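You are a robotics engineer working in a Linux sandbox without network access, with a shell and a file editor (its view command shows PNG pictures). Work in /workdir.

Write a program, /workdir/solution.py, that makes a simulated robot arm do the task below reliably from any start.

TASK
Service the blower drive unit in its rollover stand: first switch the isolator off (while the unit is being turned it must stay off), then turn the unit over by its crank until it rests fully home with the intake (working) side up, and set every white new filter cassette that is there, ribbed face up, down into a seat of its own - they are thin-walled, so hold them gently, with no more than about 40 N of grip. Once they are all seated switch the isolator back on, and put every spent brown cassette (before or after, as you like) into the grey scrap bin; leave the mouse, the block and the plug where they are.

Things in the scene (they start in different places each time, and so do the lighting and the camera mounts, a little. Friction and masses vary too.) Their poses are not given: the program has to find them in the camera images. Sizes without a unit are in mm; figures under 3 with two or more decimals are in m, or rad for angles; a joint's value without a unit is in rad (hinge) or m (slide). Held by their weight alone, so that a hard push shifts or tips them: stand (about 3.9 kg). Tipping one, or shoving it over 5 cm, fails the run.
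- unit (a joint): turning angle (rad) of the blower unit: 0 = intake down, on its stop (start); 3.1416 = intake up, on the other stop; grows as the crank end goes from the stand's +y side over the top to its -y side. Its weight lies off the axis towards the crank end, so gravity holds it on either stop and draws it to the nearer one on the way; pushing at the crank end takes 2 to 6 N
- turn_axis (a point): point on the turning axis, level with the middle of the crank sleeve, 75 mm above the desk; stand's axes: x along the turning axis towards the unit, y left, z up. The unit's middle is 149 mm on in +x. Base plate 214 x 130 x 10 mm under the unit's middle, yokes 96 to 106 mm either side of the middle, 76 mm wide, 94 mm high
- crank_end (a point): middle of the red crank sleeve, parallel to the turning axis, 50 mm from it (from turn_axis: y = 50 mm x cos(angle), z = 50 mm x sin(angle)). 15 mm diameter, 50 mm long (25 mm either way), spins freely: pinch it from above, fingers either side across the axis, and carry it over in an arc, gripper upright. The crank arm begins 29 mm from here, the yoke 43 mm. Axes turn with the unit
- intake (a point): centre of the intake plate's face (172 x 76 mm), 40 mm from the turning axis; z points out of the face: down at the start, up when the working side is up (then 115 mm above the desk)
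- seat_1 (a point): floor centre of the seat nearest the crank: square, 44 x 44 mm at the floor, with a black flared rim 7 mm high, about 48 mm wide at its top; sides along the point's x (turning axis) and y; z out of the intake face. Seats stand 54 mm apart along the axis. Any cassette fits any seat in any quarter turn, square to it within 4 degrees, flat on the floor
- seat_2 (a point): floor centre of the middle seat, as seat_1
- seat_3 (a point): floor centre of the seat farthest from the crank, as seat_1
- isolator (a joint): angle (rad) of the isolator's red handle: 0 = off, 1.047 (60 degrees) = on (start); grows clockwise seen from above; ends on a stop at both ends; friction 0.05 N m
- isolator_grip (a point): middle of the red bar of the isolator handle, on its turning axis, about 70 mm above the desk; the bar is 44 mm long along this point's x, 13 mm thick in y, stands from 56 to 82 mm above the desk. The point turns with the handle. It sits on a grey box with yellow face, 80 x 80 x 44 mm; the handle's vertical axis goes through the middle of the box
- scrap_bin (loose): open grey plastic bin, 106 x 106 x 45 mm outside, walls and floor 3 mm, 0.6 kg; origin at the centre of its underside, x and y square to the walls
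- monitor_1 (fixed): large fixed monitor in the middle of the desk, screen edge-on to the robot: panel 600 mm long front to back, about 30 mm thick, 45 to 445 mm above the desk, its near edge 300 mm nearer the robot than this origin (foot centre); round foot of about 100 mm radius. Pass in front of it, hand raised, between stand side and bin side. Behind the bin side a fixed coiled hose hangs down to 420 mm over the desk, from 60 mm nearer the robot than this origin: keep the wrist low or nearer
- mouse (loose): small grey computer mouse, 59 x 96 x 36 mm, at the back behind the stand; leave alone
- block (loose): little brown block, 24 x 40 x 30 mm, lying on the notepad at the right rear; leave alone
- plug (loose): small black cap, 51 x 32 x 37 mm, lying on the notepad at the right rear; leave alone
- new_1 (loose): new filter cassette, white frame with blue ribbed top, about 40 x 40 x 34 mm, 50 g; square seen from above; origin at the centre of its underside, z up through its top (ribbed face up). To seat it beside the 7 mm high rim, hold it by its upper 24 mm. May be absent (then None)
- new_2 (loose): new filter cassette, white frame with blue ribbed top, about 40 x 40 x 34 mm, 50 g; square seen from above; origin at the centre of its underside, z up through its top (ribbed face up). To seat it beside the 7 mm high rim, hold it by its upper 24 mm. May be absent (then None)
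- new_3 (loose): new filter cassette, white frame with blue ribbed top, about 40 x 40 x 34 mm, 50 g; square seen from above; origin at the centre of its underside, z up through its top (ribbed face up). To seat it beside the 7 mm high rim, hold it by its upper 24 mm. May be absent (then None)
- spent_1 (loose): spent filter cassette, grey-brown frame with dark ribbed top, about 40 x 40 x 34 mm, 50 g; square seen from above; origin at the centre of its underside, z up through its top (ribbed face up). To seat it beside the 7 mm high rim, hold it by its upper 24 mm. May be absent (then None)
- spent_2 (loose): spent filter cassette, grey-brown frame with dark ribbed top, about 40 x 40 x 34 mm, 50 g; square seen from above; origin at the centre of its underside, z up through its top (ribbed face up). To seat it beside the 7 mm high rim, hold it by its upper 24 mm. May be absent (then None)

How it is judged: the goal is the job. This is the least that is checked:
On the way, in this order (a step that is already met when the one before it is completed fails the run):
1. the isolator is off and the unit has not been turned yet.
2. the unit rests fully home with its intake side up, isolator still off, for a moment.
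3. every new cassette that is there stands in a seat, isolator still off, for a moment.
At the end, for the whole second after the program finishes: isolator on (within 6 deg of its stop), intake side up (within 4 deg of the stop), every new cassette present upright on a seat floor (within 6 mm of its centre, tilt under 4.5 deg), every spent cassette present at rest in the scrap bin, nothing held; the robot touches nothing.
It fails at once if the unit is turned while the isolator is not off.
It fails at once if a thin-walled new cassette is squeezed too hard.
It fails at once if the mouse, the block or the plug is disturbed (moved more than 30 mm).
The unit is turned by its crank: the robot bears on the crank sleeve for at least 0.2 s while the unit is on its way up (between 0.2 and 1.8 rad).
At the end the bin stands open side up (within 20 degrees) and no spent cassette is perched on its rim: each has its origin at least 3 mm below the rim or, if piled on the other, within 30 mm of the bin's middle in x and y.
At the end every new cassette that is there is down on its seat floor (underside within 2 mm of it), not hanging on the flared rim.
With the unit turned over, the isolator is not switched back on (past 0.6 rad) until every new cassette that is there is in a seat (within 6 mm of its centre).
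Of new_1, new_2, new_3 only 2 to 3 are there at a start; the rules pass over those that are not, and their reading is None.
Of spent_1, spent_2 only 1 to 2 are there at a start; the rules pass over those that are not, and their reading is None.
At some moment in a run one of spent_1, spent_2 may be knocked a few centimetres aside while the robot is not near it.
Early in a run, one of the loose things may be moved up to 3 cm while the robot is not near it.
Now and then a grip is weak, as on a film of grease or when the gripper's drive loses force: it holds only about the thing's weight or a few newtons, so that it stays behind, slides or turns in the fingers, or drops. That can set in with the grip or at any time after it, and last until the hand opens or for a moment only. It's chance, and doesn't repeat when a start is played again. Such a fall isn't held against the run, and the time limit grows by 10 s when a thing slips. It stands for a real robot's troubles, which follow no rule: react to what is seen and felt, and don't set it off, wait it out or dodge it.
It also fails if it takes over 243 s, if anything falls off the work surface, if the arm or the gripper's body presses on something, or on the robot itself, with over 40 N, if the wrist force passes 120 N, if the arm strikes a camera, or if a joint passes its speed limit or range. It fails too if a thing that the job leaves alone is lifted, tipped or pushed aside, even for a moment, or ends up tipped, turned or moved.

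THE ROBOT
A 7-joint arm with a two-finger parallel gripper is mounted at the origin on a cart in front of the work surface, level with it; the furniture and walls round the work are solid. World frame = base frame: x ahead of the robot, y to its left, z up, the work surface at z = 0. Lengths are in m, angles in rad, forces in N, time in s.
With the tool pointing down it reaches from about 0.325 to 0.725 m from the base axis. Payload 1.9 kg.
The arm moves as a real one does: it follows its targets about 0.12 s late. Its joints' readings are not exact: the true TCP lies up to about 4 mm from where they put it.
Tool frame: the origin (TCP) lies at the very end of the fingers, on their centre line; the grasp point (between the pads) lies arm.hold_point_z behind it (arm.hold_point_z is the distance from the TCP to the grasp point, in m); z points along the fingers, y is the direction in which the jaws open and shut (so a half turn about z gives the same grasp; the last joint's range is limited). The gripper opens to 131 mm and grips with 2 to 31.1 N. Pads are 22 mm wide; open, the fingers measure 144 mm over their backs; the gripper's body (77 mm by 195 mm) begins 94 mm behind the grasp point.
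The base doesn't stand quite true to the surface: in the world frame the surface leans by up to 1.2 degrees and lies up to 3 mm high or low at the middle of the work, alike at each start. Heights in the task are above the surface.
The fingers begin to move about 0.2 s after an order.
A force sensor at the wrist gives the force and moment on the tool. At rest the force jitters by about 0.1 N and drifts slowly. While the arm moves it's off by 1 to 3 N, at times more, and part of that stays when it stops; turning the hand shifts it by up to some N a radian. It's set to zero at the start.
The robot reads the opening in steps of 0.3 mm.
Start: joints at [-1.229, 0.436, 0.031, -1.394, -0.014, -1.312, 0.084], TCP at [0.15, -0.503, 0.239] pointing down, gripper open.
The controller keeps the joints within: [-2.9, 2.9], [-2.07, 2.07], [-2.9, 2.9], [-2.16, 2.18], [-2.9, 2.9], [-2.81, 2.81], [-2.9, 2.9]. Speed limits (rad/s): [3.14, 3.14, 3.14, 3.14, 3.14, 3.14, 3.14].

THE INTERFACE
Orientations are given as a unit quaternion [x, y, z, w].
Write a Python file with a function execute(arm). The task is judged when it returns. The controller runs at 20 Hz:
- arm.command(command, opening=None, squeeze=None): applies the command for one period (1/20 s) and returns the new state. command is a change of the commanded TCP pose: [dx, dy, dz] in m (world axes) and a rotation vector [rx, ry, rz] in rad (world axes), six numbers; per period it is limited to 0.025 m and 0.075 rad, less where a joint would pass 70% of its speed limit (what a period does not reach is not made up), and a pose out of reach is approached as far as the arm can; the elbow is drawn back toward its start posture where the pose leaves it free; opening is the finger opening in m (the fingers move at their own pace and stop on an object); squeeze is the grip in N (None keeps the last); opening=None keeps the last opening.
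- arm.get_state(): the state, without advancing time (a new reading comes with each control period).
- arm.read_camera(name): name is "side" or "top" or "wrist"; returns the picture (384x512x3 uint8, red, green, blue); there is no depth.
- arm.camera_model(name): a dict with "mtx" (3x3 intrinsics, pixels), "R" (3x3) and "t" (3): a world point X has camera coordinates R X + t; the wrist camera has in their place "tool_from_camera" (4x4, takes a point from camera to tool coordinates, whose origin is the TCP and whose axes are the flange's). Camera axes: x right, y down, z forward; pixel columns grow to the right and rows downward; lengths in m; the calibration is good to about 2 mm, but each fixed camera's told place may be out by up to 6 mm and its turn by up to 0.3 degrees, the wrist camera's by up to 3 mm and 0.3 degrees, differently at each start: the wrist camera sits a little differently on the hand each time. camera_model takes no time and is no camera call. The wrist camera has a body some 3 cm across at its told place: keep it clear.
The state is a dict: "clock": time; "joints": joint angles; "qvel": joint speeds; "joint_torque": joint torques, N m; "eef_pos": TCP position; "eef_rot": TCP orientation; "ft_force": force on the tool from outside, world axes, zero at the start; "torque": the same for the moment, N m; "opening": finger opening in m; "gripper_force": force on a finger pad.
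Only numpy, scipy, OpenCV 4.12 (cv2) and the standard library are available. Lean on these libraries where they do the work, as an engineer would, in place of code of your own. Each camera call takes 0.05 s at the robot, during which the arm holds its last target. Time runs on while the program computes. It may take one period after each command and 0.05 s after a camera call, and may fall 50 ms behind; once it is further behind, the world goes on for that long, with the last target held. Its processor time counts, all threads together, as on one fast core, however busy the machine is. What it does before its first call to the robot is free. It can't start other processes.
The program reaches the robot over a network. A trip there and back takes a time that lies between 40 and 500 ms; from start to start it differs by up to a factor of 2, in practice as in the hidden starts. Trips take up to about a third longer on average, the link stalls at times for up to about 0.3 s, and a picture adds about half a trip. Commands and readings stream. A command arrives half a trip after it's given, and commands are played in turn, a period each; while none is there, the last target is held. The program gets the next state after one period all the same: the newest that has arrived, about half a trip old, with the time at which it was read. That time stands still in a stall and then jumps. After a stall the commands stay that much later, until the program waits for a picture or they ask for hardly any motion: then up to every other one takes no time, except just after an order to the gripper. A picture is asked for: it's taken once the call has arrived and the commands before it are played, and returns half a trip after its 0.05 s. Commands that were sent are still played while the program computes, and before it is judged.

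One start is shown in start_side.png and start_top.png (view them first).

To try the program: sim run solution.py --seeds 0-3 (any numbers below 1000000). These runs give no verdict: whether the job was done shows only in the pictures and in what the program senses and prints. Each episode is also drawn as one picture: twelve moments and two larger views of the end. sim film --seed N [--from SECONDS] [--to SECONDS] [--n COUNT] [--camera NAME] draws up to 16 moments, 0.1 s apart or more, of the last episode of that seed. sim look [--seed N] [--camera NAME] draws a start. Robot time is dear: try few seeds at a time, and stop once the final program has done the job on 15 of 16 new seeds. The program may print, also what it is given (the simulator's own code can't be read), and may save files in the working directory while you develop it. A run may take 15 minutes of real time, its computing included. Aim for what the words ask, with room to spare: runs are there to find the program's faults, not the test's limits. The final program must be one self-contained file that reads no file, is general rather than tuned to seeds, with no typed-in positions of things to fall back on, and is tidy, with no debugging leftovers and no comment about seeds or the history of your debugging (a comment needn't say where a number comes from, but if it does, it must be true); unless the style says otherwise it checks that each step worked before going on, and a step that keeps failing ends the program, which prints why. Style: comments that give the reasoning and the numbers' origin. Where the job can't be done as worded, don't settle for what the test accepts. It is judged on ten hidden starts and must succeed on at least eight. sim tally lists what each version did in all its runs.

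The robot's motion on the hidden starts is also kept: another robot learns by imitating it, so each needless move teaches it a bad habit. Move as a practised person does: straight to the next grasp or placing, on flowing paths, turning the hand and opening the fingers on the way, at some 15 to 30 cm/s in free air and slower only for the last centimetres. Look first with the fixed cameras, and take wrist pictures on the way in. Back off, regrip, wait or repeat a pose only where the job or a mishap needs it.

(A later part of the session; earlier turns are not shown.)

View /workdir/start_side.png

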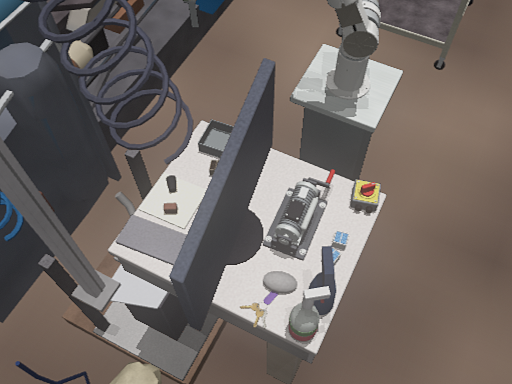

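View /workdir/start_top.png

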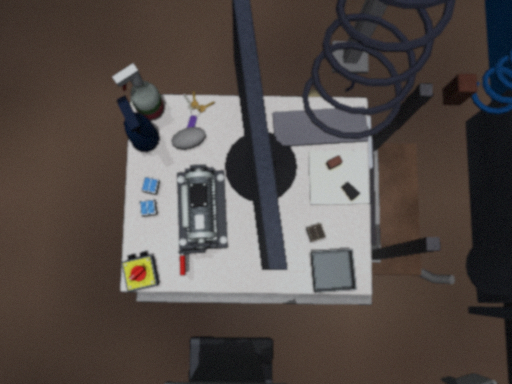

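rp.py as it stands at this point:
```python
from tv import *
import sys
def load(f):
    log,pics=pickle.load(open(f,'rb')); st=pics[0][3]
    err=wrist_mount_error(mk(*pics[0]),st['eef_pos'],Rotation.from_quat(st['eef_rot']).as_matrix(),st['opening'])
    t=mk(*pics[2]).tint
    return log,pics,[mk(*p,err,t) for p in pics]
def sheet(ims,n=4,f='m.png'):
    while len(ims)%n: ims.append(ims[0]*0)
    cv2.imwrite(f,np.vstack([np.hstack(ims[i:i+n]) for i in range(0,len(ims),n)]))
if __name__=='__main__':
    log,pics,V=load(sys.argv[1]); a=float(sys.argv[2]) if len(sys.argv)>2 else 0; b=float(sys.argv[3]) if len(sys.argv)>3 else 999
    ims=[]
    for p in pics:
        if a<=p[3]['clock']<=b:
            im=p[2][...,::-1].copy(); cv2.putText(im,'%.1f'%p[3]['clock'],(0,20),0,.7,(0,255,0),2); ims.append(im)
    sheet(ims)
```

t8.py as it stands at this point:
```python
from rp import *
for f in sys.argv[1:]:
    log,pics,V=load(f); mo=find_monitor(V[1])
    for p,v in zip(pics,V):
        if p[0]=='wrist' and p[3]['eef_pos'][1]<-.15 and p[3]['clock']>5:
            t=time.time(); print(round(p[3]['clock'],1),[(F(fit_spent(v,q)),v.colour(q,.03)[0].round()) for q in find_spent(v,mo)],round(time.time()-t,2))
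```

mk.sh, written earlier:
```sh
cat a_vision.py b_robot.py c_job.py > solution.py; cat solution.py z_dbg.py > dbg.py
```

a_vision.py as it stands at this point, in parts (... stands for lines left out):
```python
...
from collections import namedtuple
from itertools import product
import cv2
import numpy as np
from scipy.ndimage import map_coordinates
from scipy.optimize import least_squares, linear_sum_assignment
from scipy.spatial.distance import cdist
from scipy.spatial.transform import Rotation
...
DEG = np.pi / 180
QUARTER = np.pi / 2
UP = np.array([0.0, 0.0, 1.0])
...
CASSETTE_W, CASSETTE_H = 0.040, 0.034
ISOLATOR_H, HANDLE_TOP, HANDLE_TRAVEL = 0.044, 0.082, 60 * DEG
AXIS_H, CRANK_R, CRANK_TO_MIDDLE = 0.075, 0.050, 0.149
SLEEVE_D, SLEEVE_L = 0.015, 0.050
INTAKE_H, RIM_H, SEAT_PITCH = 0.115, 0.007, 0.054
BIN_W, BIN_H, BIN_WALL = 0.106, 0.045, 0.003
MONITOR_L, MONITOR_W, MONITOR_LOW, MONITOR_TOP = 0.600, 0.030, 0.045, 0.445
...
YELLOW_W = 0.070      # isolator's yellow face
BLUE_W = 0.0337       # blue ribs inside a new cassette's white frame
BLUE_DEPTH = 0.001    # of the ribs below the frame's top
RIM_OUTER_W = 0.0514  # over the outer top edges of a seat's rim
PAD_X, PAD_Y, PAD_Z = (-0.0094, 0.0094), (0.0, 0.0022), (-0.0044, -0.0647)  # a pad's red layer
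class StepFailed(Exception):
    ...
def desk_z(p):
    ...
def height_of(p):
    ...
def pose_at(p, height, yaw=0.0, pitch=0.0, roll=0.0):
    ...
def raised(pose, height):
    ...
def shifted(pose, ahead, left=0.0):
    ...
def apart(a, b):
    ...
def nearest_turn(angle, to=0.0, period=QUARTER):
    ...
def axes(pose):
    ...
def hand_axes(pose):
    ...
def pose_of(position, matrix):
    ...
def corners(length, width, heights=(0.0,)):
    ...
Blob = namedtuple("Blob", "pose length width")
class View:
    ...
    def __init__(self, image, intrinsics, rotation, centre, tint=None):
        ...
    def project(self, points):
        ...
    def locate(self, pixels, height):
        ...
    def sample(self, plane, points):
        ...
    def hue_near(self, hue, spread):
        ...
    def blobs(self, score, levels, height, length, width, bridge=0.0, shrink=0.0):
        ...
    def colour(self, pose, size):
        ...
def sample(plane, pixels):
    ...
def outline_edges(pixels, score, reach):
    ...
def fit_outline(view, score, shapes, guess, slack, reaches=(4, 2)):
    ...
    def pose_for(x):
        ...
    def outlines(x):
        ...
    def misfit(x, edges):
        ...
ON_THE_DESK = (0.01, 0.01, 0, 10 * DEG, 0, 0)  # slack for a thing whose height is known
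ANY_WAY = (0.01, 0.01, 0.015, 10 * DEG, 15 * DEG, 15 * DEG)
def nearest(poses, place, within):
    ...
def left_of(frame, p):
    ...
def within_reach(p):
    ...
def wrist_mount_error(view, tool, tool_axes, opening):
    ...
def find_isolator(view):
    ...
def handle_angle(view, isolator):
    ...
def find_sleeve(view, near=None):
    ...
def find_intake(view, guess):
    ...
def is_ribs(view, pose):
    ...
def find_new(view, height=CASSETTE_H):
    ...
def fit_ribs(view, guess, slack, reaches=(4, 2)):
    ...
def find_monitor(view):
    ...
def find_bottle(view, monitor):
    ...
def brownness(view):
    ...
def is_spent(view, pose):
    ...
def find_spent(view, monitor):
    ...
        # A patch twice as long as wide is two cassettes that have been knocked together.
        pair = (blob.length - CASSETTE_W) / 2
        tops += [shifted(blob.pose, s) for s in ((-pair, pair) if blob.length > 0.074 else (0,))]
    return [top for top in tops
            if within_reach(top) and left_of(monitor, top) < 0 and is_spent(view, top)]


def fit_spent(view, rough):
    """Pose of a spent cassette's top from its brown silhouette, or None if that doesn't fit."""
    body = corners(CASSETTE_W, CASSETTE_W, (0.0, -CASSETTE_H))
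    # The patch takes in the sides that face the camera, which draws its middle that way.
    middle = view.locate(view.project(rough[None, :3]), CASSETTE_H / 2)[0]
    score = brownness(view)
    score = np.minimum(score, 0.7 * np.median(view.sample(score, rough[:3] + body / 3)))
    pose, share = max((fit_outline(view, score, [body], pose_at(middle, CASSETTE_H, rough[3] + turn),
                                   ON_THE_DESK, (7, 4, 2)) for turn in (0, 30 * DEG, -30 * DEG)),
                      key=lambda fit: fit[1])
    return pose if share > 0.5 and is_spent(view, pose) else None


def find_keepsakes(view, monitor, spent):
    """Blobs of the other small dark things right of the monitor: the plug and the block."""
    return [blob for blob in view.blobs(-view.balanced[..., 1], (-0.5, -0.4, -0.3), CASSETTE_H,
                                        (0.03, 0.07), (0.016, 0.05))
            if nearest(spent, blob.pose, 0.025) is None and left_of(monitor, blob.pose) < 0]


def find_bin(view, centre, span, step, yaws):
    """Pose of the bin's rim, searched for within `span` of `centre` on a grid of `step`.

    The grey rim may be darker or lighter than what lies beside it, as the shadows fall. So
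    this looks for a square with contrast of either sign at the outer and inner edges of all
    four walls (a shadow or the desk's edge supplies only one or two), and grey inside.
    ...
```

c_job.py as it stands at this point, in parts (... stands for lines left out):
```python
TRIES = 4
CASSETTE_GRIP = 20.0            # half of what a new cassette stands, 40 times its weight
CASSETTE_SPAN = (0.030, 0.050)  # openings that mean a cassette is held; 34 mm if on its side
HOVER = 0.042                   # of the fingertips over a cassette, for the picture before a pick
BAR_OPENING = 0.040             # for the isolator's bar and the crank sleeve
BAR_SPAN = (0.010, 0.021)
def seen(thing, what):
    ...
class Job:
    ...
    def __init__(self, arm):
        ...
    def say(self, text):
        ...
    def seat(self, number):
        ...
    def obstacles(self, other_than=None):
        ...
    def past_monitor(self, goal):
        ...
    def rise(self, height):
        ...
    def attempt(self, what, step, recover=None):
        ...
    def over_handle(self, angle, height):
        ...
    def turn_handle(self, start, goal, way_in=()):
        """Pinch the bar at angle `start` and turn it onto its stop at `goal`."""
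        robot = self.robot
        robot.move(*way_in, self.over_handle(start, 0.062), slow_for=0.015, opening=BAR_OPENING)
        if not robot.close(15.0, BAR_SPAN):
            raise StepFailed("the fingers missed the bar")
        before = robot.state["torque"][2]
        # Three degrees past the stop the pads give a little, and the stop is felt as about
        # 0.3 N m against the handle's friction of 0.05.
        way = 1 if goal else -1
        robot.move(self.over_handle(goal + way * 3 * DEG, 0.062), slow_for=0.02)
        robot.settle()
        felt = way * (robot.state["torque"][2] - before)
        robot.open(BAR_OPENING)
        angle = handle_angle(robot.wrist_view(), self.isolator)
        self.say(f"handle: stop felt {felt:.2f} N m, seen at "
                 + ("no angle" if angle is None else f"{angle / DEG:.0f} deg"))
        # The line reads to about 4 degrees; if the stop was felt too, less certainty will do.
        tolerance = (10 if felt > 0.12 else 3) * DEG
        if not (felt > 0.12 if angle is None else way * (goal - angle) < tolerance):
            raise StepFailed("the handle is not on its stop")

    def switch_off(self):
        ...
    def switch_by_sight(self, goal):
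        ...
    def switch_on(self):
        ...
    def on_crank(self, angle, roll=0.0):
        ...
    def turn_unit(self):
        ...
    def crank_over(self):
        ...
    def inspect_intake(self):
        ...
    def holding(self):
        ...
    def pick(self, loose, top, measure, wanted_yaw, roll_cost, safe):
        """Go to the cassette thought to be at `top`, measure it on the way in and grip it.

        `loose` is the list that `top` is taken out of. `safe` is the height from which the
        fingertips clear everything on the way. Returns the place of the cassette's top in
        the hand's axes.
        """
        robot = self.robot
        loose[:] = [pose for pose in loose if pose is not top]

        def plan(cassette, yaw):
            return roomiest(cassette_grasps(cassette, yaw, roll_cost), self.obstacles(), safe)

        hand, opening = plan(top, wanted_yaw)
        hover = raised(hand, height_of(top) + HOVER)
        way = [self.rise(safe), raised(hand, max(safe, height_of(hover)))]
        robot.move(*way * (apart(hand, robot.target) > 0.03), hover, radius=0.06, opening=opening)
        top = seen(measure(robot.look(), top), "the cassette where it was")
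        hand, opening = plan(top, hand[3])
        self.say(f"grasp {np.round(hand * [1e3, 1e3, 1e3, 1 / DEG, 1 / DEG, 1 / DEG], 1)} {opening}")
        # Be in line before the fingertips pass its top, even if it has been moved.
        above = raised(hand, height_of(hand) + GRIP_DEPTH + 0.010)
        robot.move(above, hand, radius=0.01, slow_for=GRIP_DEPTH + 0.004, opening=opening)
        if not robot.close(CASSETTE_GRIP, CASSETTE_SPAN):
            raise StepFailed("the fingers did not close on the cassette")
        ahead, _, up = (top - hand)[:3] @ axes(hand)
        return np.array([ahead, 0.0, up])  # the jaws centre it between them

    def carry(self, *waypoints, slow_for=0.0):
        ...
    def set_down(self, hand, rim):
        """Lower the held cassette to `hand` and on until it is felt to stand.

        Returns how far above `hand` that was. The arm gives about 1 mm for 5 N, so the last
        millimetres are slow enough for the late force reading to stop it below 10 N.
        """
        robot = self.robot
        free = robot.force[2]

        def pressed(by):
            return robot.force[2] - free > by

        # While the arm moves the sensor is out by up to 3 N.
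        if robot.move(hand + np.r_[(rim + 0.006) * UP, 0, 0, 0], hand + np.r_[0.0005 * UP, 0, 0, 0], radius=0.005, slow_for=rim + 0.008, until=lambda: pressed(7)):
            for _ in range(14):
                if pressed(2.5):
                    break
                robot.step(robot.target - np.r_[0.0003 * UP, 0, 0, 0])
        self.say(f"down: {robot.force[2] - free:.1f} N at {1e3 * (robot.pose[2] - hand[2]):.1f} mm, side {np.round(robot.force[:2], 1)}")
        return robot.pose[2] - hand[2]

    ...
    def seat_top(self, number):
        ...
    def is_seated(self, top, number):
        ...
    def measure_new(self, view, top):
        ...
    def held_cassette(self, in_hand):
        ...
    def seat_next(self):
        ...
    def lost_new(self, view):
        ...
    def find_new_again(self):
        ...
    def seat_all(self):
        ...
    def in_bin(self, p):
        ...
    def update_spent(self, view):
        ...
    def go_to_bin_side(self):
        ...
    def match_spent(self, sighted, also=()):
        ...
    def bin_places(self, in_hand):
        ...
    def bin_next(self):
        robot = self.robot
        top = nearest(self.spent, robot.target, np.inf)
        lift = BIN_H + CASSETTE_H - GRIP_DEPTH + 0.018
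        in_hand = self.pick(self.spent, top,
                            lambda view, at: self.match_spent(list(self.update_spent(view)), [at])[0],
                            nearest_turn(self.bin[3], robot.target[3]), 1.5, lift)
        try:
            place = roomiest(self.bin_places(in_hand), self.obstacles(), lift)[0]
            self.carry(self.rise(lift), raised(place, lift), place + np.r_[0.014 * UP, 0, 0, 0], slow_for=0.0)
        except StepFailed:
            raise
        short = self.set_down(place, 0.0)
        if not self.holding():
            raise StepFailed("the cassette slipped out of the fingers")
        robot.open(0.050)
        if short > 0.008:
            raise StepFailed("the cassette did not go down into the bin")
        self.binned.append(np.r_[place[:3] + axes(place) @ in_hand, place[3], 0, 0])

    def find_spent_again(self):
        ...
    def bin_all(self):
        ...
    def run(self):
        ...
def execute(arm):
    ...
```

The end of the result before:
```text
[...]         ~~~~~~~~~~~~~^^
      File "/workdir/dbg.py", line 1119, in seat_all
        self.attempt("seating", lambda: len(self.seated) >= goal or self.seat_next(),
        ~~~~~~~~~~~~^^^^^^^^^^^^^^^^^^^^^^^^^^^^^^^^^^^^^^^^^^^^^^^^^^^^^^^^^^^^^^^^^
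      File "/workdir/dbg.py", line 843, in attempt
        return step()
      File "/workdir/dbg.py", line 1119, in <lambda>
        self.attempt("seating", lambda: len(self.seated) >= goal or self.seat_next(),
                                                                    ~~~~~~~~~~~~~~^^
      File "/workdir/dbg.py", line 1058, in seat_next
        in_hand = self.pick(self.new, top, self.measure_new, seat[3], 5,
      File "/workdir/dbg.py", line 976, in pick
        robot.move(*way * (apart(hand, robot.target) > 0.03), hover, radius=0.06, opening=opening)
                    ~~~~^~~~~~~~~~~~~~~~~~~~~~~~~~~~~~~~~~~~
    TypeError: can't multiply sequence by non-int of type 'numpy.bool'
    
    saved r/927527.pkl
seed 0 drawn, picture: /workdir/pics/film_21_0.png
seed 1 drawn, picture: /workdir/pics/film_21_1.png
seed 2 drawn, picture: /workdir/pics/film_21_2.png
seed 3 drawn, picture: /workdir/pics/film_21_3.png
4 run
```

```bash
cd /workdir; cat > t9.py <<'E'
from rp import *
import a_vision
log,pics,V=load('r/927810.pkl')
T=[v for p,v in zip(pics,V) if p[0]=='top']
ims=[cv2.resize(v.rgb[140:270,120:270,::-1].astype(np.uint8),None,fx=6,fy=6,interpolation=cv2.INTER_CUBIC) for v in T]
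for im in ims: im[::30,::3]=(0,255,0)
o=a_vision.fit_outline
def w(*a,**k):
    r=o(*a,**k); print('  ',F(a[3]),F(r[0]),round(r[1],2)); return r
iso=find_isolator(V[2])
for i in (2,3):
    u=(V[i].project(iso[:3]+[0,0,.03])-49).astype(int); im=cv2.resize(pics[i][2][u[1]:u[1]+98,u[0]:u[0]+113,::-1],(900,780),interpolation=0)
    draw(im,V[i],shifted(pose_at(iso,.082,iso[3]-(np.pi/3 if i==2 else 0)),-.0175),corners(.009,.002),s=7.96,off=u)
    draw(im,V[i],pose_at(iso,.082,iso[3]-(np.pi/3 if i==2 else 0)),corners(.044,.013),s=7.96,off=u); ims.append(im)
    print(handle_angle(V[i],iso)/DEG,F(iso),F(find_isolator(V[i])))
sheet(ims,2)
a_vision.fit_outline=w
mo=pose_at((.72,-.06),0,.13)
for p,v in list(zip(pics,V))+[(p,mk(*p,np.zeros(3),np.array([1.005,.995,1.0]))) for p in pickle.load(open('d/ex1.pkl','rb'))[1][14:16]]:
    if p[0]=='wrist' and p[3]['eef_pos'][1]<-.15 and p[3]['clock']>5 and round(p[3]['clock']) not in (34,35,46,47):
        for q in find_spent(v,mo): print(p[3]['clock']); fit_spent(v,q)
E
python3 t9.py
```

View /workdir/m.png

```text
56.0 [424.3 220.4  41.2  -3.4] [424.3 220.4  41.2  -3.4]
-9.0 [424.3 220.4  41.2  -3.4] [423.3 218.2  41.1  -3.5]
Traceback (most recent call last):
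  File "/workdir/t9.py", line 19, in <module>
    for p,v in list(zip(pics,V))+[(p,mk(*p,np.zeros(3),np.array([1.005,.995,1.0]))) for p in pickle.load(open('d/ex1.pkl','rb'))[1][14:16]]:
                                     ~~^^^^^^^^^^^^^^^^^^^^^^^^^^^^^^^^^^^^^^^^^^^
  File "/workdir/tv.py", line 7, in mk
    return View(img,m['mtx'],R@T[:3,:3],st['eef_pos']+R@(T[:3,3]+err),tint)
  File "/workdir/a_vision.py", line 134, in __init__
    self.hue, self.sat, self.val = cv2.split(cv2.cvtColor(self.balanced, cv2.COLOR_RGB2HSV))
                                             ~~~~~~~~~~~~^^^^^^^^^^^^^^^^^^^^^^^^^^^^^^^^^^
cv2.error: OpenCV(4.12.0) /io/opencv/modules/imgproc/src/color.simd_helpers.hpp:94: error: (-2:Unspecified error) in function 'cv::impl::{anonymous}::CvtHelper<VScn, VDcn, VDepth, sizePolicy>::CvtHelper(cv::InputArray, cv::OutputArray, int) [with VScn = cv::impl::{anonymous}::Set<3, 4>; VDcn = cv::impl::{anonymous}::Set<3>; VDepth = cv::impl::{anonymous}::Set<0, 5>; cv::impl::{anonymous}::SizePolicy sizePolicy = cv::impl::<unnamed>::NONE; cv::InputArray = const cv::_InputArray&; cv::OutputArray = const cv::_OutputArray&]'
> Unsupported depth of input image:
>     'VDepth::contains(depth)'
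> where
>     'depth' is 6 (CV_64F)
```

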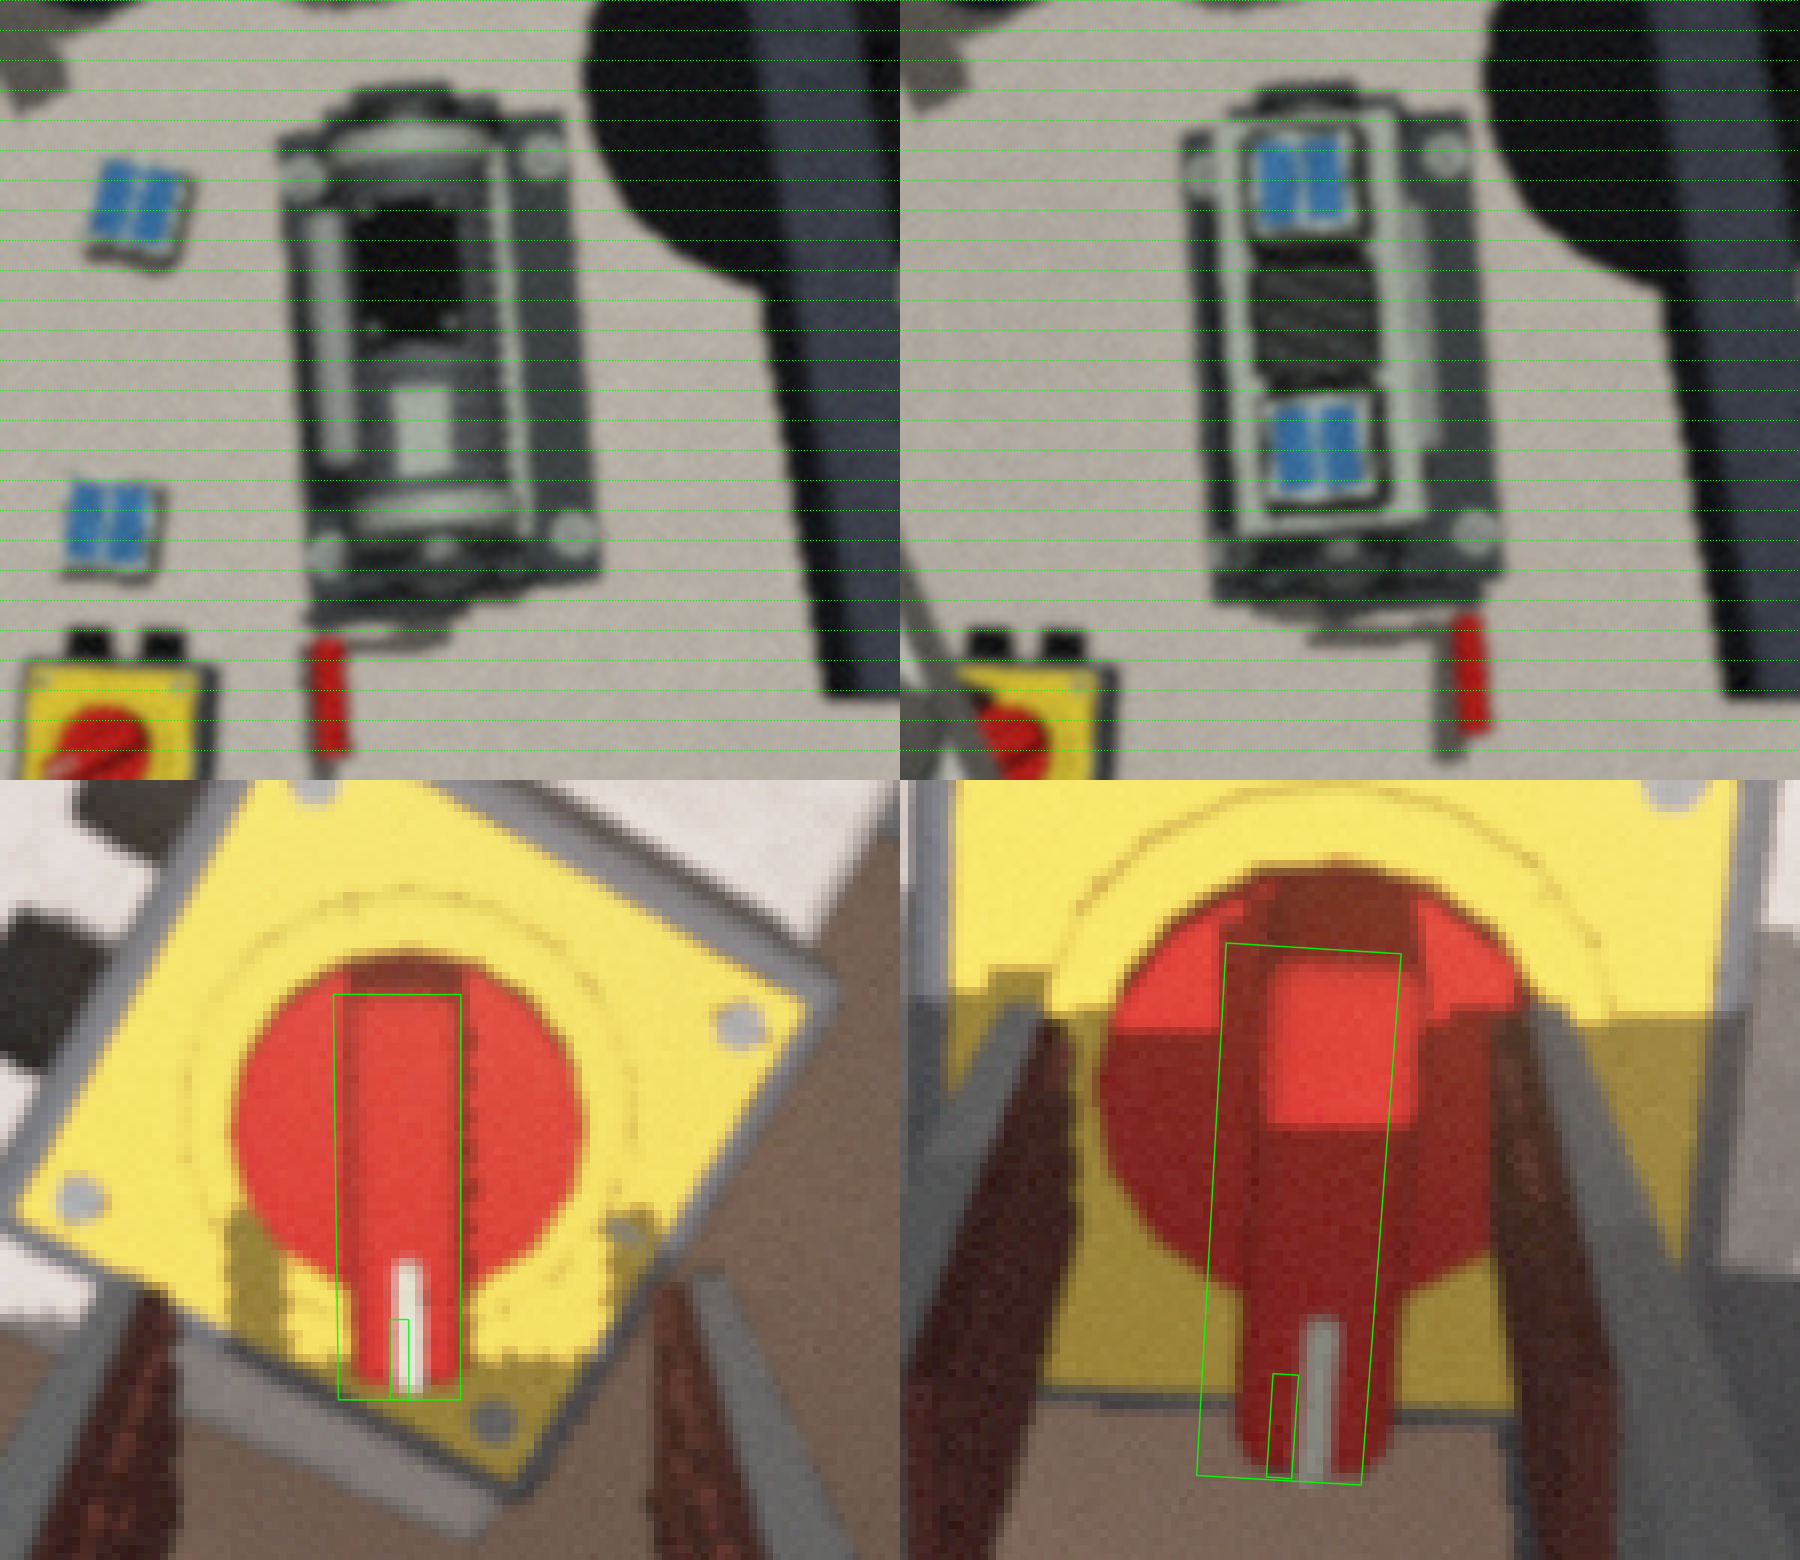

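```bash
cd /workdir; sed -i 's/np.array(\[1.005,.995,1.0\])/np.float32([1.005,.995,1.0])/' t9.py; python3 t9.py; cat > t10.py <<'E'
from rp import *
log,pics,V=load('r/927810.pkl')
T=[v for p,v in zip(pics,V) if p[0]=='top']
print([F(find_sleeve(v)) for v in T],[F(fit_ribs(T[1],q,ON_THE_DESK)) for q in find_new(T[1],.149)],F(find_isolator(T[0])),[F(fit_ribs(T[0],q,ON_THE_DESK)) for q in find_new(T[0])])
for p,v in zip(pics[2:14],V[2:14]):
    if p[0]!='wrist': continue
    st=p[3]; print(round(st['clock'],1),st['eef_pos']*1000,np.round(st['joints'],2).tolist(),'qv %.3f'%abs(st['qvel']).max())
    print('      ',F(find_isolator(v)),F(find_sleeve(v)),[F(fit_ribs(v,q,ON_THE_DESK)) for q in find_new(v)],[F(fit_ribs(v,q,ON_THE_DESK)) for q in find_new(v,.149)])
E
python3 t10.py
```

```text
56.0 [424.3 220.4  41.2  -3.4] [424.3 220.4  41.2  -3.4]
-9.0 [424.3 220.4  41.2  -3.4] [423.3 218.2  41.1  -3.5]
35.75
   [ 575.8 -219.    32.    80.1] [ 575.9 -218.7   32.    79.8] 0.74
   [ 575.8 -219.    32.   110.1] [ 575.9 -218.7   32.    79.8] 0.74
   [ 575.8 -219.    32.    50.1] [ 575.9 -218.8   32.    79.7] 0.74
35.75
   [ 535.1 -255.9   30.9  -69.7] [ 534.5 -256.3   30.9  -68.4] 0.72
   [ 535.1 -255.9   30.9  -39.7] [ 534.5 -256.3   30.9  -68.4] 0.72
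   [ 535.1 -255.9   30.9  -99.7] [ 534.5 -256.3   30.9  -68.4] 0.72
38.55
   [ 444.7 -234.4   29.1   84. ] [ 443.7 -224.2   29.1   88. ] 0.23
   [ 444.7 -234.4   29.1  114. ] [ 449.7 -230.5   29.1  127.2] 0.08
   [ 444.7 -234.4   29.1   54. ] [ 439.6 -241.    29.1   44. ] 0.16
38.55
   [ 535.2 -254.7   30.9   39.1] [ 532.5 -257.4   30.9   35.1] 0.5
   [ 535.2 -254.7   30.9   69.1] [ 532.7 -257.7   30.9   36.1] 0.51
   [ 535.2 -254.7   30.9    9.1] [ 532.5 -257.3   30.9   35. ] 0.5
43.175
   [ 529.1 -257.2   30.8  -54. ] [ 530.5 -256.1   30.8  -55.9] 0.57
   [ 529.1 -257.2   30.8  -24. ] [ 530.5 -256.1   30.8  -56.1] 0.59
   [ 529.1 -257.2   30.8  -84. ] [ 530.5 -256.2   30.8  -56. ] 0.55
25.6917
   [ 565.8 -222.6   31.7   70.5] [ 564.3 -222.7   31.7   62. ] 0.38
   [ 565.8 -222.6   31.7  100.5] [ 562.4 -221.1   31.7   69. ] 0.47
   [ 565.8 -222.6   31.7   40.5] [ 564.6 -222.5   31.7   62.2] 0.36
27.475
   [ 563.2 -221.3   31.7   70.1] [ 563.4 -221.6   31.7   69.8] 0.54
   [ 563.2 -221.3   31.7  100.1] [ 563.6 -221.7   31.7   70.1] 0.58
   [ 563.2 -221.3   31.7   40.1] [ 563.6 -221.8   31.7   69.2] 0.56
[array([441.4, 125.6,  72. ,   0.9]), array([449.5,  25. ,  71.6,   3.6])] [array([536.9,  80. , 147.7,  94.2]), array([644.5,  86.1, 150. , -84.9])] [421.7 223.3  41.1  -3.2] [array([521. , 226.6,  33.2,  84. ]), array([661.2, 215.9,  36.1,  77.3])]
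4.0 [420.5 221.8 122.7] [0.29, 0.39, 0.38, -1.83, -0.18, -0.95, 1.85] qv 0.130
       [424.3 220.4  41.2  -3.4] [443.4 121.2  72.    3. ] [array([523.7, 223.3,  33.2,  -6.1]), array([663.9, 211.3,  36.1,  76.8])] []
7.5 [425.2 221.7  58.6] [0.38, 0.51, 0.24, -1.86, -0.16, -0.79, 0.7] qv 0.097
       [423.3 218.2  41.1  -3.5] None [array([522.8, 221.1,  33.2,  -6.2])] []
8.7 [441.  126.4 107.1] [0.27, 0.42, 0.13, -1.84, -0.07, -0.89, 0.41] qv 0.045
       [424.  219.   41.1  -3.3] [441.8 119.   72.    3.9] [array([523.5, 221.7,  33.2,  84. ])] []
13.3 [547.9  76.3 168.5] [0.19, 0.55, 0.03, -1.41, -0.02, -1.18, 0.16] qv 0.014
       [424.7 222.8  41.2  -2.8] [448.4  21.2  71.6   3.4] [array([524.8, 225. ,  33.3,  84.3]), array([666. , 213.1,  36.2,  77.2])] []
15.0 [661.7 216.1  76.6] [0.41, 0.86, 0.02, -1.16, -0.14, -0.98, 0.67] qv 0.012
       None None [array([664.4, 212.9,  36.2,  77.2])] []
18.0 [647.   83.6 154.4] [0.15, 0.65, 0.09, -1.31, -0.09, -1.02, 0.2] qv 0.020
       None None [array([523.3, 226.2,  33.3,  84.4])] [None]
19.3 [643.7  82.1 126.2] [0.16, 0.68, 0.07, -1.34, -0.08, -0.97, 0.19] qv 0.031
       None [593.2  33.9  74.7   3.4] [array([524.9, 224.7,  33.4,  84.2])] [array([648.4,  82.4, 150.1,   3.5])]
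21.1 [521.1 226.3  73.8] [0.44, 0.69, 0.05, -1.48, -0.04, -0.98, 0.53] qv 0.010
       [423.6 220.1  41.1  -3.3] None [array([523.6, 223.1,  33.3,  83.8])] []
24.1 [537.3  76.5 177.4] [0.19, 0.52, 0.04, -1.44, -0.02, -1.18, 0.17] qv 0.012
       [424.4 221.5  41.2  -2.8] None [] [None, array([648.1,  82.5, 150.1, -86.4])]
25.7 [535.   75.9 124.3] [0.19, 0.58, 0.03, -1.51, -0.02, -1.06, 0.16] qv 0.006
       [425.5 222.1  41.2  -3. ] [454.4  19.7  71.6   0.9] [] [array([540.4,  76.3, 147.8,   3.6]), array([648.6,  81.7, 150.1, -86.3])]
30.4 [423.5 221.3  56.8] [0.7, 0.61, -0.2, -1.73, 0.16, -0.81, 1.59] qv 0.043
       [424.8 219.5  41.2  -3.4] None [] []
```

```bash
cd /workdir; cat > t11.py <<'E'
from rp import *
log,pics,V=load('r/927810.pkl')
mo=pose_at((.72,-.06),0,.13)
L=[v for p,v in zip(pics,V) if round(p[3]['clock']) in (36,39,43)]+[mk(*p,np.zeros(3),np.float32([1.005,.995,1.0])) for p in pickle.load(open('d/ex1.pkl','rb'))[1][14:16]]
ims=[]
for v in L:
  for q in find_spent(v,mo):
    out=[]
    B=brownness(v); body=corners(.04,.04,(0,-.034)); med=np.median(v.sample(B,q[:3]+body/3))
    g=pose_at(v.locate(v.project(q[None,:3]),.017)[0],.034,q[3])
    r,gg,b=cv2.split(v.balanced)
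    for sc in (np.minimum(B,.7*med),np.minimum(B,1.0*med),B,np.minimum(B,.7*med)/med-np.clip(gg,.3,1)*.7, np.minimum(r-b,.07)):
        p,s=fit_outline(v,sc,[body],g,ON_THE_DESK,(7,4,2)); out.append(f'{F(p)[[0,1,3]]} {s:.2f}')
    print(round(float(med),2),*out)
    u=np.clip((v.project(q[:3])-40).astype(int),0,300); p=fit_outline(v,np.minimum(B,.7*med),[body],g,ON_THE_DESK,(7,4,2))[0]
    for im in (v.rgb[...,::-1].astype(np.uint8),cv2.cvtColor(np.clip(B*1500,0,255).astype(np.uint8),8)):
        im=cv2.resize(im[u[1]:u[1]+80,u[0]:u[0]+80],None,fx=5,fy=5,interpolation=0); draw(im,v,p,body,s=5,off=u); ims.append(im)
sheet(ims)
E
python3 t11.py
```

View /workdir/m.png

```text
0.04 [ 575.9 -218.7   79.8] 0.74 [ 575.9 -218.5   79.9] 0.73 [ 575.9 -218.5   79.8] 0.72 [ 575.9 -218.9   79.8] 0.75 [ 576.  -218.7   79.2] 0.68
0.05 [ 534.5 -256.3  -68.4] 0.72 [ 534.6 -256.2  -68.3] 0.70 [ 534.6 -256.2  -68.3] 0.70 [ 534.6 -256.5  -68.3] 0.74 [ 535.2 -258.1  -68.5] 0.68
0.06 [ 443.7 -224.2   88. ] 0.23 [ 449.6 -224.8   87.2] 0.37 [ 449.4 -224.6   86.9] 0.40 [ 445.  -223.9   86.8] 0.22 [ 444.3 -233.3   81.6] 0.52
0.08 [ 532.5 -257.4   35.1] 0.50 [ 531.8 -257.8   34.6] 0.48 [ 531.8 -257.7   34.7] 0.43 [ 532.7 -257.5   34.8] 0.50 [ 533.9 -257.5   34.9] 0.69
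0.06 [ 530.5 -256.1  -55.9] 0.57 [ 530.5 -256.1  -55.9] 0.52 [ 530.5 -256.1  -55.9] 0.52 [ 530.8 -256.5  -56.1] 0.64 [ 531.3 -257.6  -54.8] 0.41
0.08 [ 564.3 -222.7   62. ] 0.38 [ 561.7 -220.9   68.6] 0.39 [ 561.8 -221.    66.8] 0.36 [ 563.6 -223.1   65.3] 0.48 [ 562.7 -223.5   70.2] 0.53
0.08 [ 563.4 -221.6   69.8] 0.54 [ 563.8 -221.7   70.3] 0.43 [ 563.8 -221.7   70.3] 0.43 [ 563.  -221.7   70.3] 0.56 [ 562.7 -221.7   70.3] 0.54
```

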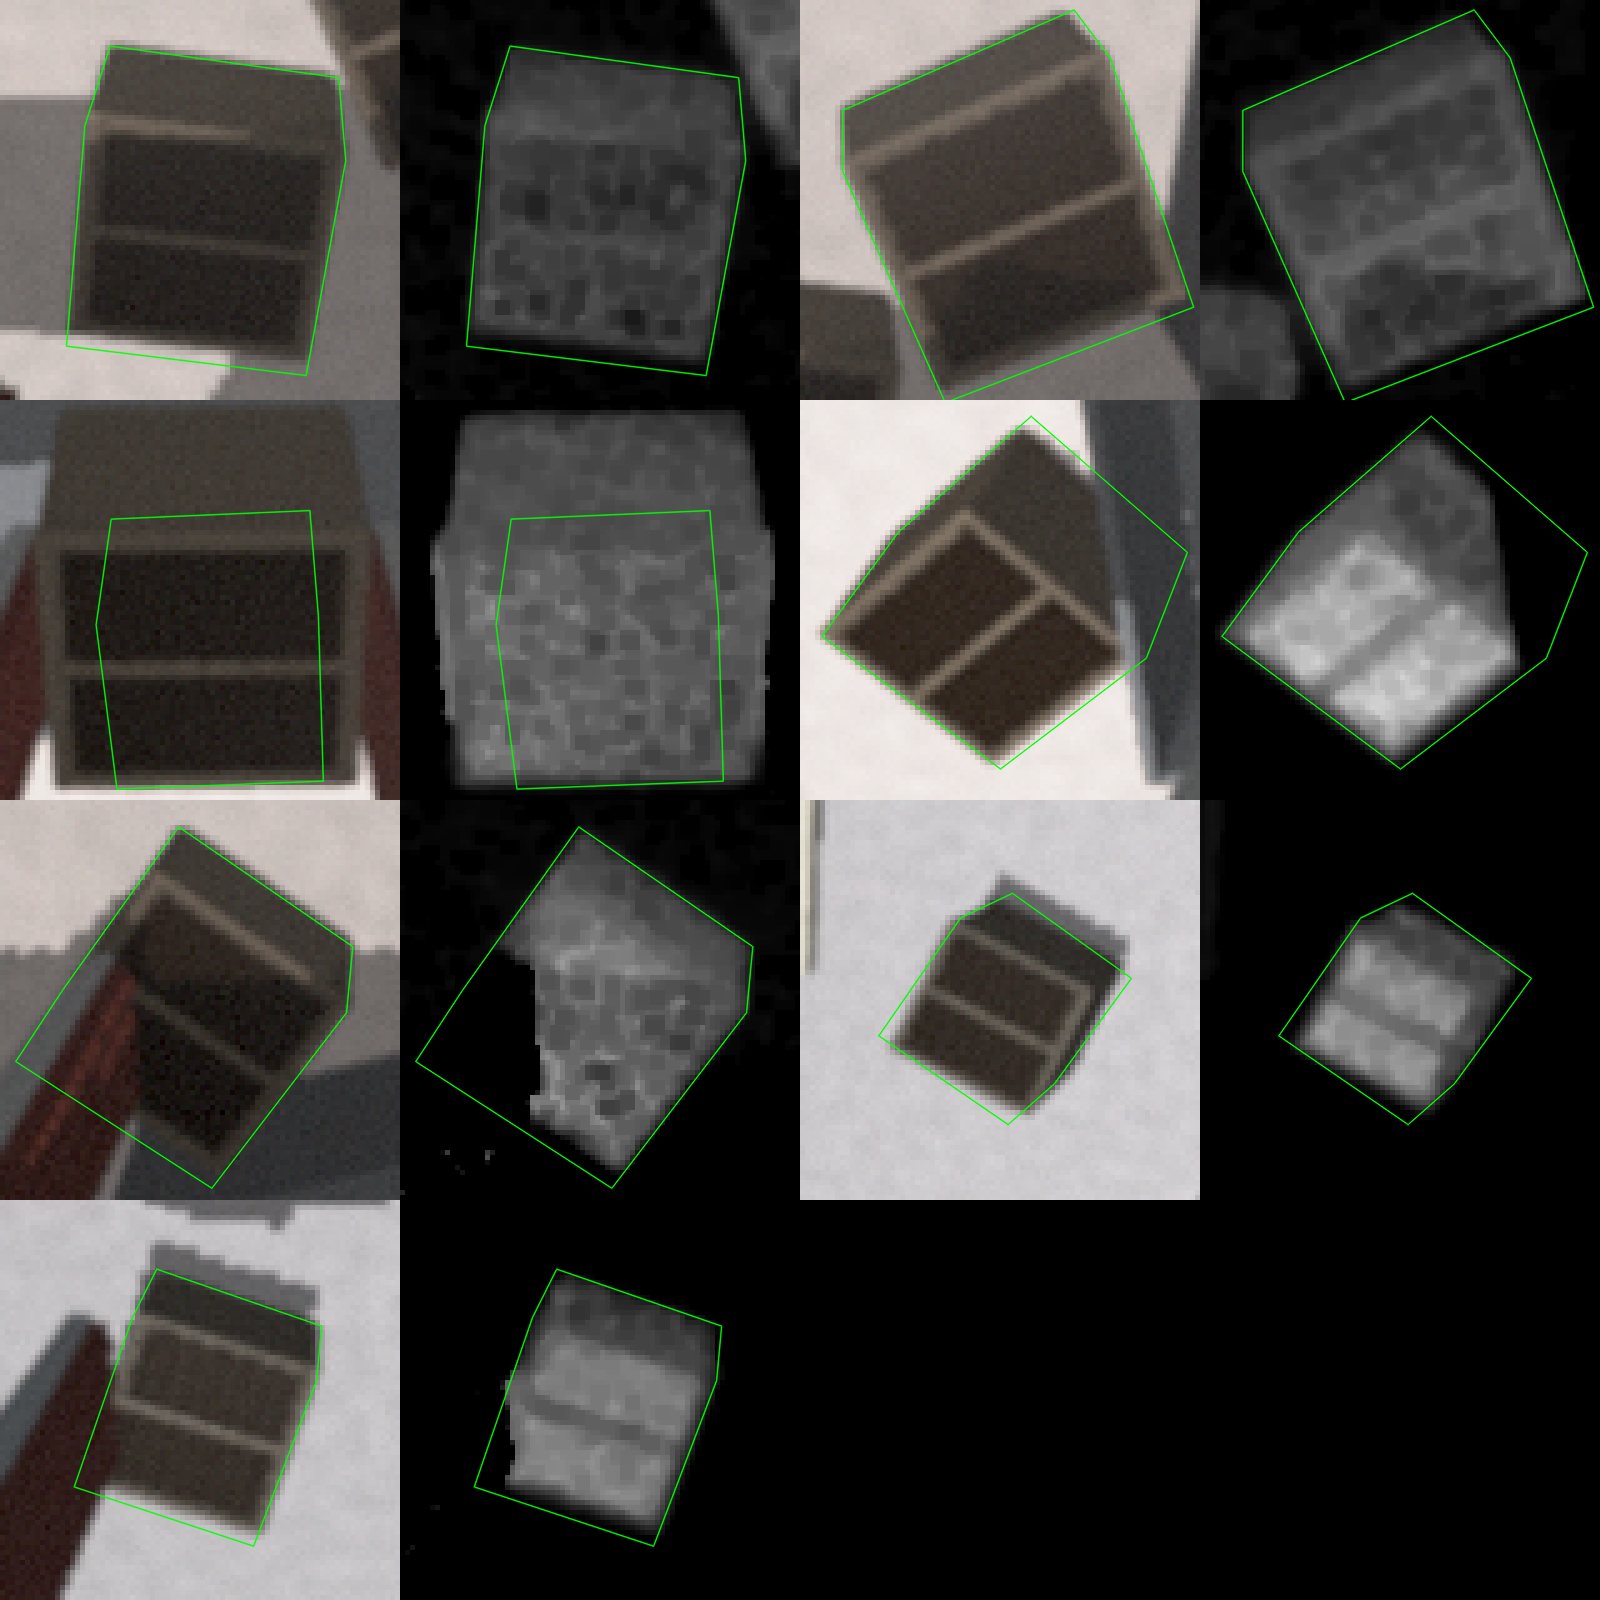

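```bash
cd /workdir; cat > ed.py <<'E'
class Ed:
    def __init__(s,f): s.f=f; s.s=open(f).read()
    def sub(s,a,b,new):
        i=s.s.index(a); j=s.s.index(b,i+1) if b else len(s.s); s.s=s.s[:i]+new+s.s[j:]; s.w()
    def rep(s,a,b):
        assert a in s.s,a
        s.s=s.s.replace(a,b); s.w()
    def w(s): open(s.f,'w').write(s.s)
E
python3 - <<'E'
from ed import Ed
e=Ed('a_vision.py')
e.sub("def fit_spent","def find_keepsakes",'''def fit_spent(view, rough):
    """Pose of a spent cassette's top from its dark brown silhouette, or None."""
    # Blurred against the pale desk, the silhouette shows about 0.7 mm inside the true one.
    body = corners(CASSETTE_W - 0.0015, CASSETTE_W - 0.0015, (-0.001, -CASSETTE_H))
    brown = brownness(view)
    typical = np.median(view.sample(brown, rough[:3] + body / 3)) + 1e-3
    score = np.minimum(brown / typical, 0.7) - 0.7 * np.clip(view.balanced[..., 1], 0.3, 1.0)
    # The patch takes in the sides that face the camera, which draws its middle that way.
    middle = view.locate(view.project(rough[None, :3]), CASSETTE_H / 2)[0]
    best, best_share = None, 0.45
    for turn in (0, 30 * DEG, -30 * DEG):
        pose, share = fit_outline(view, score, [body], pose_at(middle, CASSETTE_H, rough[3] + turn),
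                                  ON_THE_DESK, (7, 4, 2))
        if share > best_share and is_spent(view, pose):
            best, best_share = pose, share
        if best_share > 0.65:
            break
    return best


''')
e=Ed('c_job.py')
e.rep('''        way = [self.rise(safe), raised(hand, max(safe, height_of(hover)))]
        robot.move(*way * (apart(hand, robot.target) > 0.03), hover, radius=0.06, opening=opening)
''','''        over = [self.rise(safe), raised(hand, max(safe, height_of(hover)))]
        if apart(hand, robot.target) < 0.03:
            over = []
        robot.move(*over, hover, radius=0.06, opening=opening)
''')
e.rep('''        angle = handle_angle(robot.wrist_view(), self.isolator)
''','''        view = robot.wrist_view()
        face = find_isolator(view)
        angle = handle_angle(view, self.isolator if face is None else face)
''')
e.rep('''        try:
            place = roomiest(self.bin_places(in_hand), self.obstacles(), lift)[0]
            self.carry(self.rise(lift), raised(place, lift), place + np.r_[0.014 * UP, 0, 0, 0], slow_for=0.0)
        except StepFailed:
            raise
        short = self.set_down(place, 0.0)
''','''        place = roomiest(self.bin_places(in_hand), self.obstacles(), lift)[0]
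        short = self.set_down(place, 0.0, [self.rise(lift), raised(place, lift)])
''')
e.sub("    def carry","        self.say(f\"down",'''    def carry(self, *waypoints):
        if not self.robot.move(*waypoints, until=lambda: not self.holding()):
            raise StepFailed("the cassette slipped out of the fingers")

    def set_down(self, hand, rim, way_in=()):
        """Lower the held cassette to `hand`, slowly past a `rim`, until it is felt to stand.

        Returns how far above `hand` that was. The arm gives about 1 mm for 5 N, so the last
        millimetres are slow enough for the late force reading to stop it below 10 N.
        """
        robot = self.robot
        free = [robot.force[2]]

        def pressed(by):
            """The sensor's zero wanders as the arm moves, so it is taken on the way down."""
            if robot.pose[2] > hand[2] + rim + 0.010:
                free.append(robot.force[2])
            return robot.force[2] - np.median(free[-9:]) > by or not self.holding()

        in_line, just_short = (hand + np.r_[gap * UP, 0, 0, 0] for gap in (rim + 0.008, 0.0005))
        # While the arm moves the sensor is out by up to 3 N.
        if robot.move(*way_in, in_line, just_short, slow_for=rim + 0.008, until=lambda: pressed(7)):
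            for _ in range(14):
                if pressed(2.5):
                    break
                robot.step(robot.target - np.r_[0.0003 * UP, 0, 0, 0])
        if not self.holding():
            raise StepFailed("the cassette slipped out of the fingers")
        free = np.median(free[-9:])
''')
e.rep('''        if not self.holding():
            raise StepFailed("the cassette slipped out of the fingers")
        robot.open(0.050)''','''        robot.open(0.050)''')
E
python3 t8.py r/927810.pkl; sh mk.sh; sim run dbg.py --seeds 0
```

```text
34.3 [(None, np.float32(21.0)), (array([ 576.3, -219.8,   32. ,   79.5]), np.float32(27.0)), (array([ 535.4, -256.9,   30.9,  -68.2]), np.float32(27.0))] 0.14
35.1 [(None, np.float32(20.0)), (array([ 576.5, -220.3,   32. ,   79.2]), np.float32(27.0)), (array([ 535.4, -257.3,   30.9,  -68.8]), np.float32(27.0))] 0.14
35.8 [(array([ 576.3, -219.8,   32. ,   79.3]), np.float32(28.0)), (array([ 535.3, -256.8,   30.9,  -68.5]), np.float32(27.0))] 0.07
38.5 [(None, np.float32(29.0)), (array([ 534.4, -256.8,   30.9,   34.9]), np.float32(29.0))] 0.11
43.2 [(None, np.float32(20.0))] 0.07
45.5 [(None, np.float32(26.0))] 0.06
46.3 [(None, np.float32(26.0))] 0.07
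47.0 [(None, np.float32(26.0))] 0.06
seed 0: ran (49.63 s, 0.21 s of it while the program computed)
  peaks (forces smoothed over 0.04 s; joint_speed as a share of its limit): {'wrist_N': 10.59, 'joint_speed': 0.38}
  printed:
      8.2 s  handle: stop felt 0.50 N m, seen at 0 deg
     14.4 s  intake [ 3.5  1.   0.  -0.4] from guess
     16.1 s  grasp [666.4 220.6  18.4   8.4 -10.    0. ] 0.062
     19.1 s  held [-0.4 -0.   0.1  0.   0.2  0.1] open 0.0399
     19.8 s  down: 2.8 N at -0.2 mm, side [-2.1 -0.6]
     20.3 s  seat 1: [ 0.8  0.2  0.7 -0.  -0.9  1.2]
     21.9 s  grasp [595.  212.   16.8  16.6   0.    0. ] 0.062
     25.2 s  held [-0.2 -0.   0.6  0.1 -0.6  0.3] open 0.0399
     26.4 s  down: 2.9 N at -0.2 mm, side [-1.8 -0.7]
     27.2 s  seat 0: [ 0.9 -0.4  0.4  0.1 -0.3  0.3]
     29.1 s  grasp [531.8 219.1  15.5   7.4   0.    0. ] 0.062
     32.2 s  held [-0.4 -0.1  0.5  0.2 -0.3  1. ] open 0.0399
     33.3 s  down: 2.6 N at -0.1 mm, side [-1.9 -0.4]
     33.8 s  seat -1: [ 0.9 -0.3  0.4  0.3 -0.7  1. ]
     38.6 s  handle: stop felt 0.47 N m, seen at 56 deg
     42.1 s  bin moved [ 5.  -4.   0.1  0. ]
     43.4 s  grasp [ 582.9 -283.    13.8 -107.6    5.     6. ] 0.062
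     47.0 s  down: 3.3 N at -1.1 mm, side [-0.   0.5]
     48.2 s  done
    saved r/954314.pkl
seed 0 drawn, picture: /workdir/pics/film_22_0.png
1 run
```

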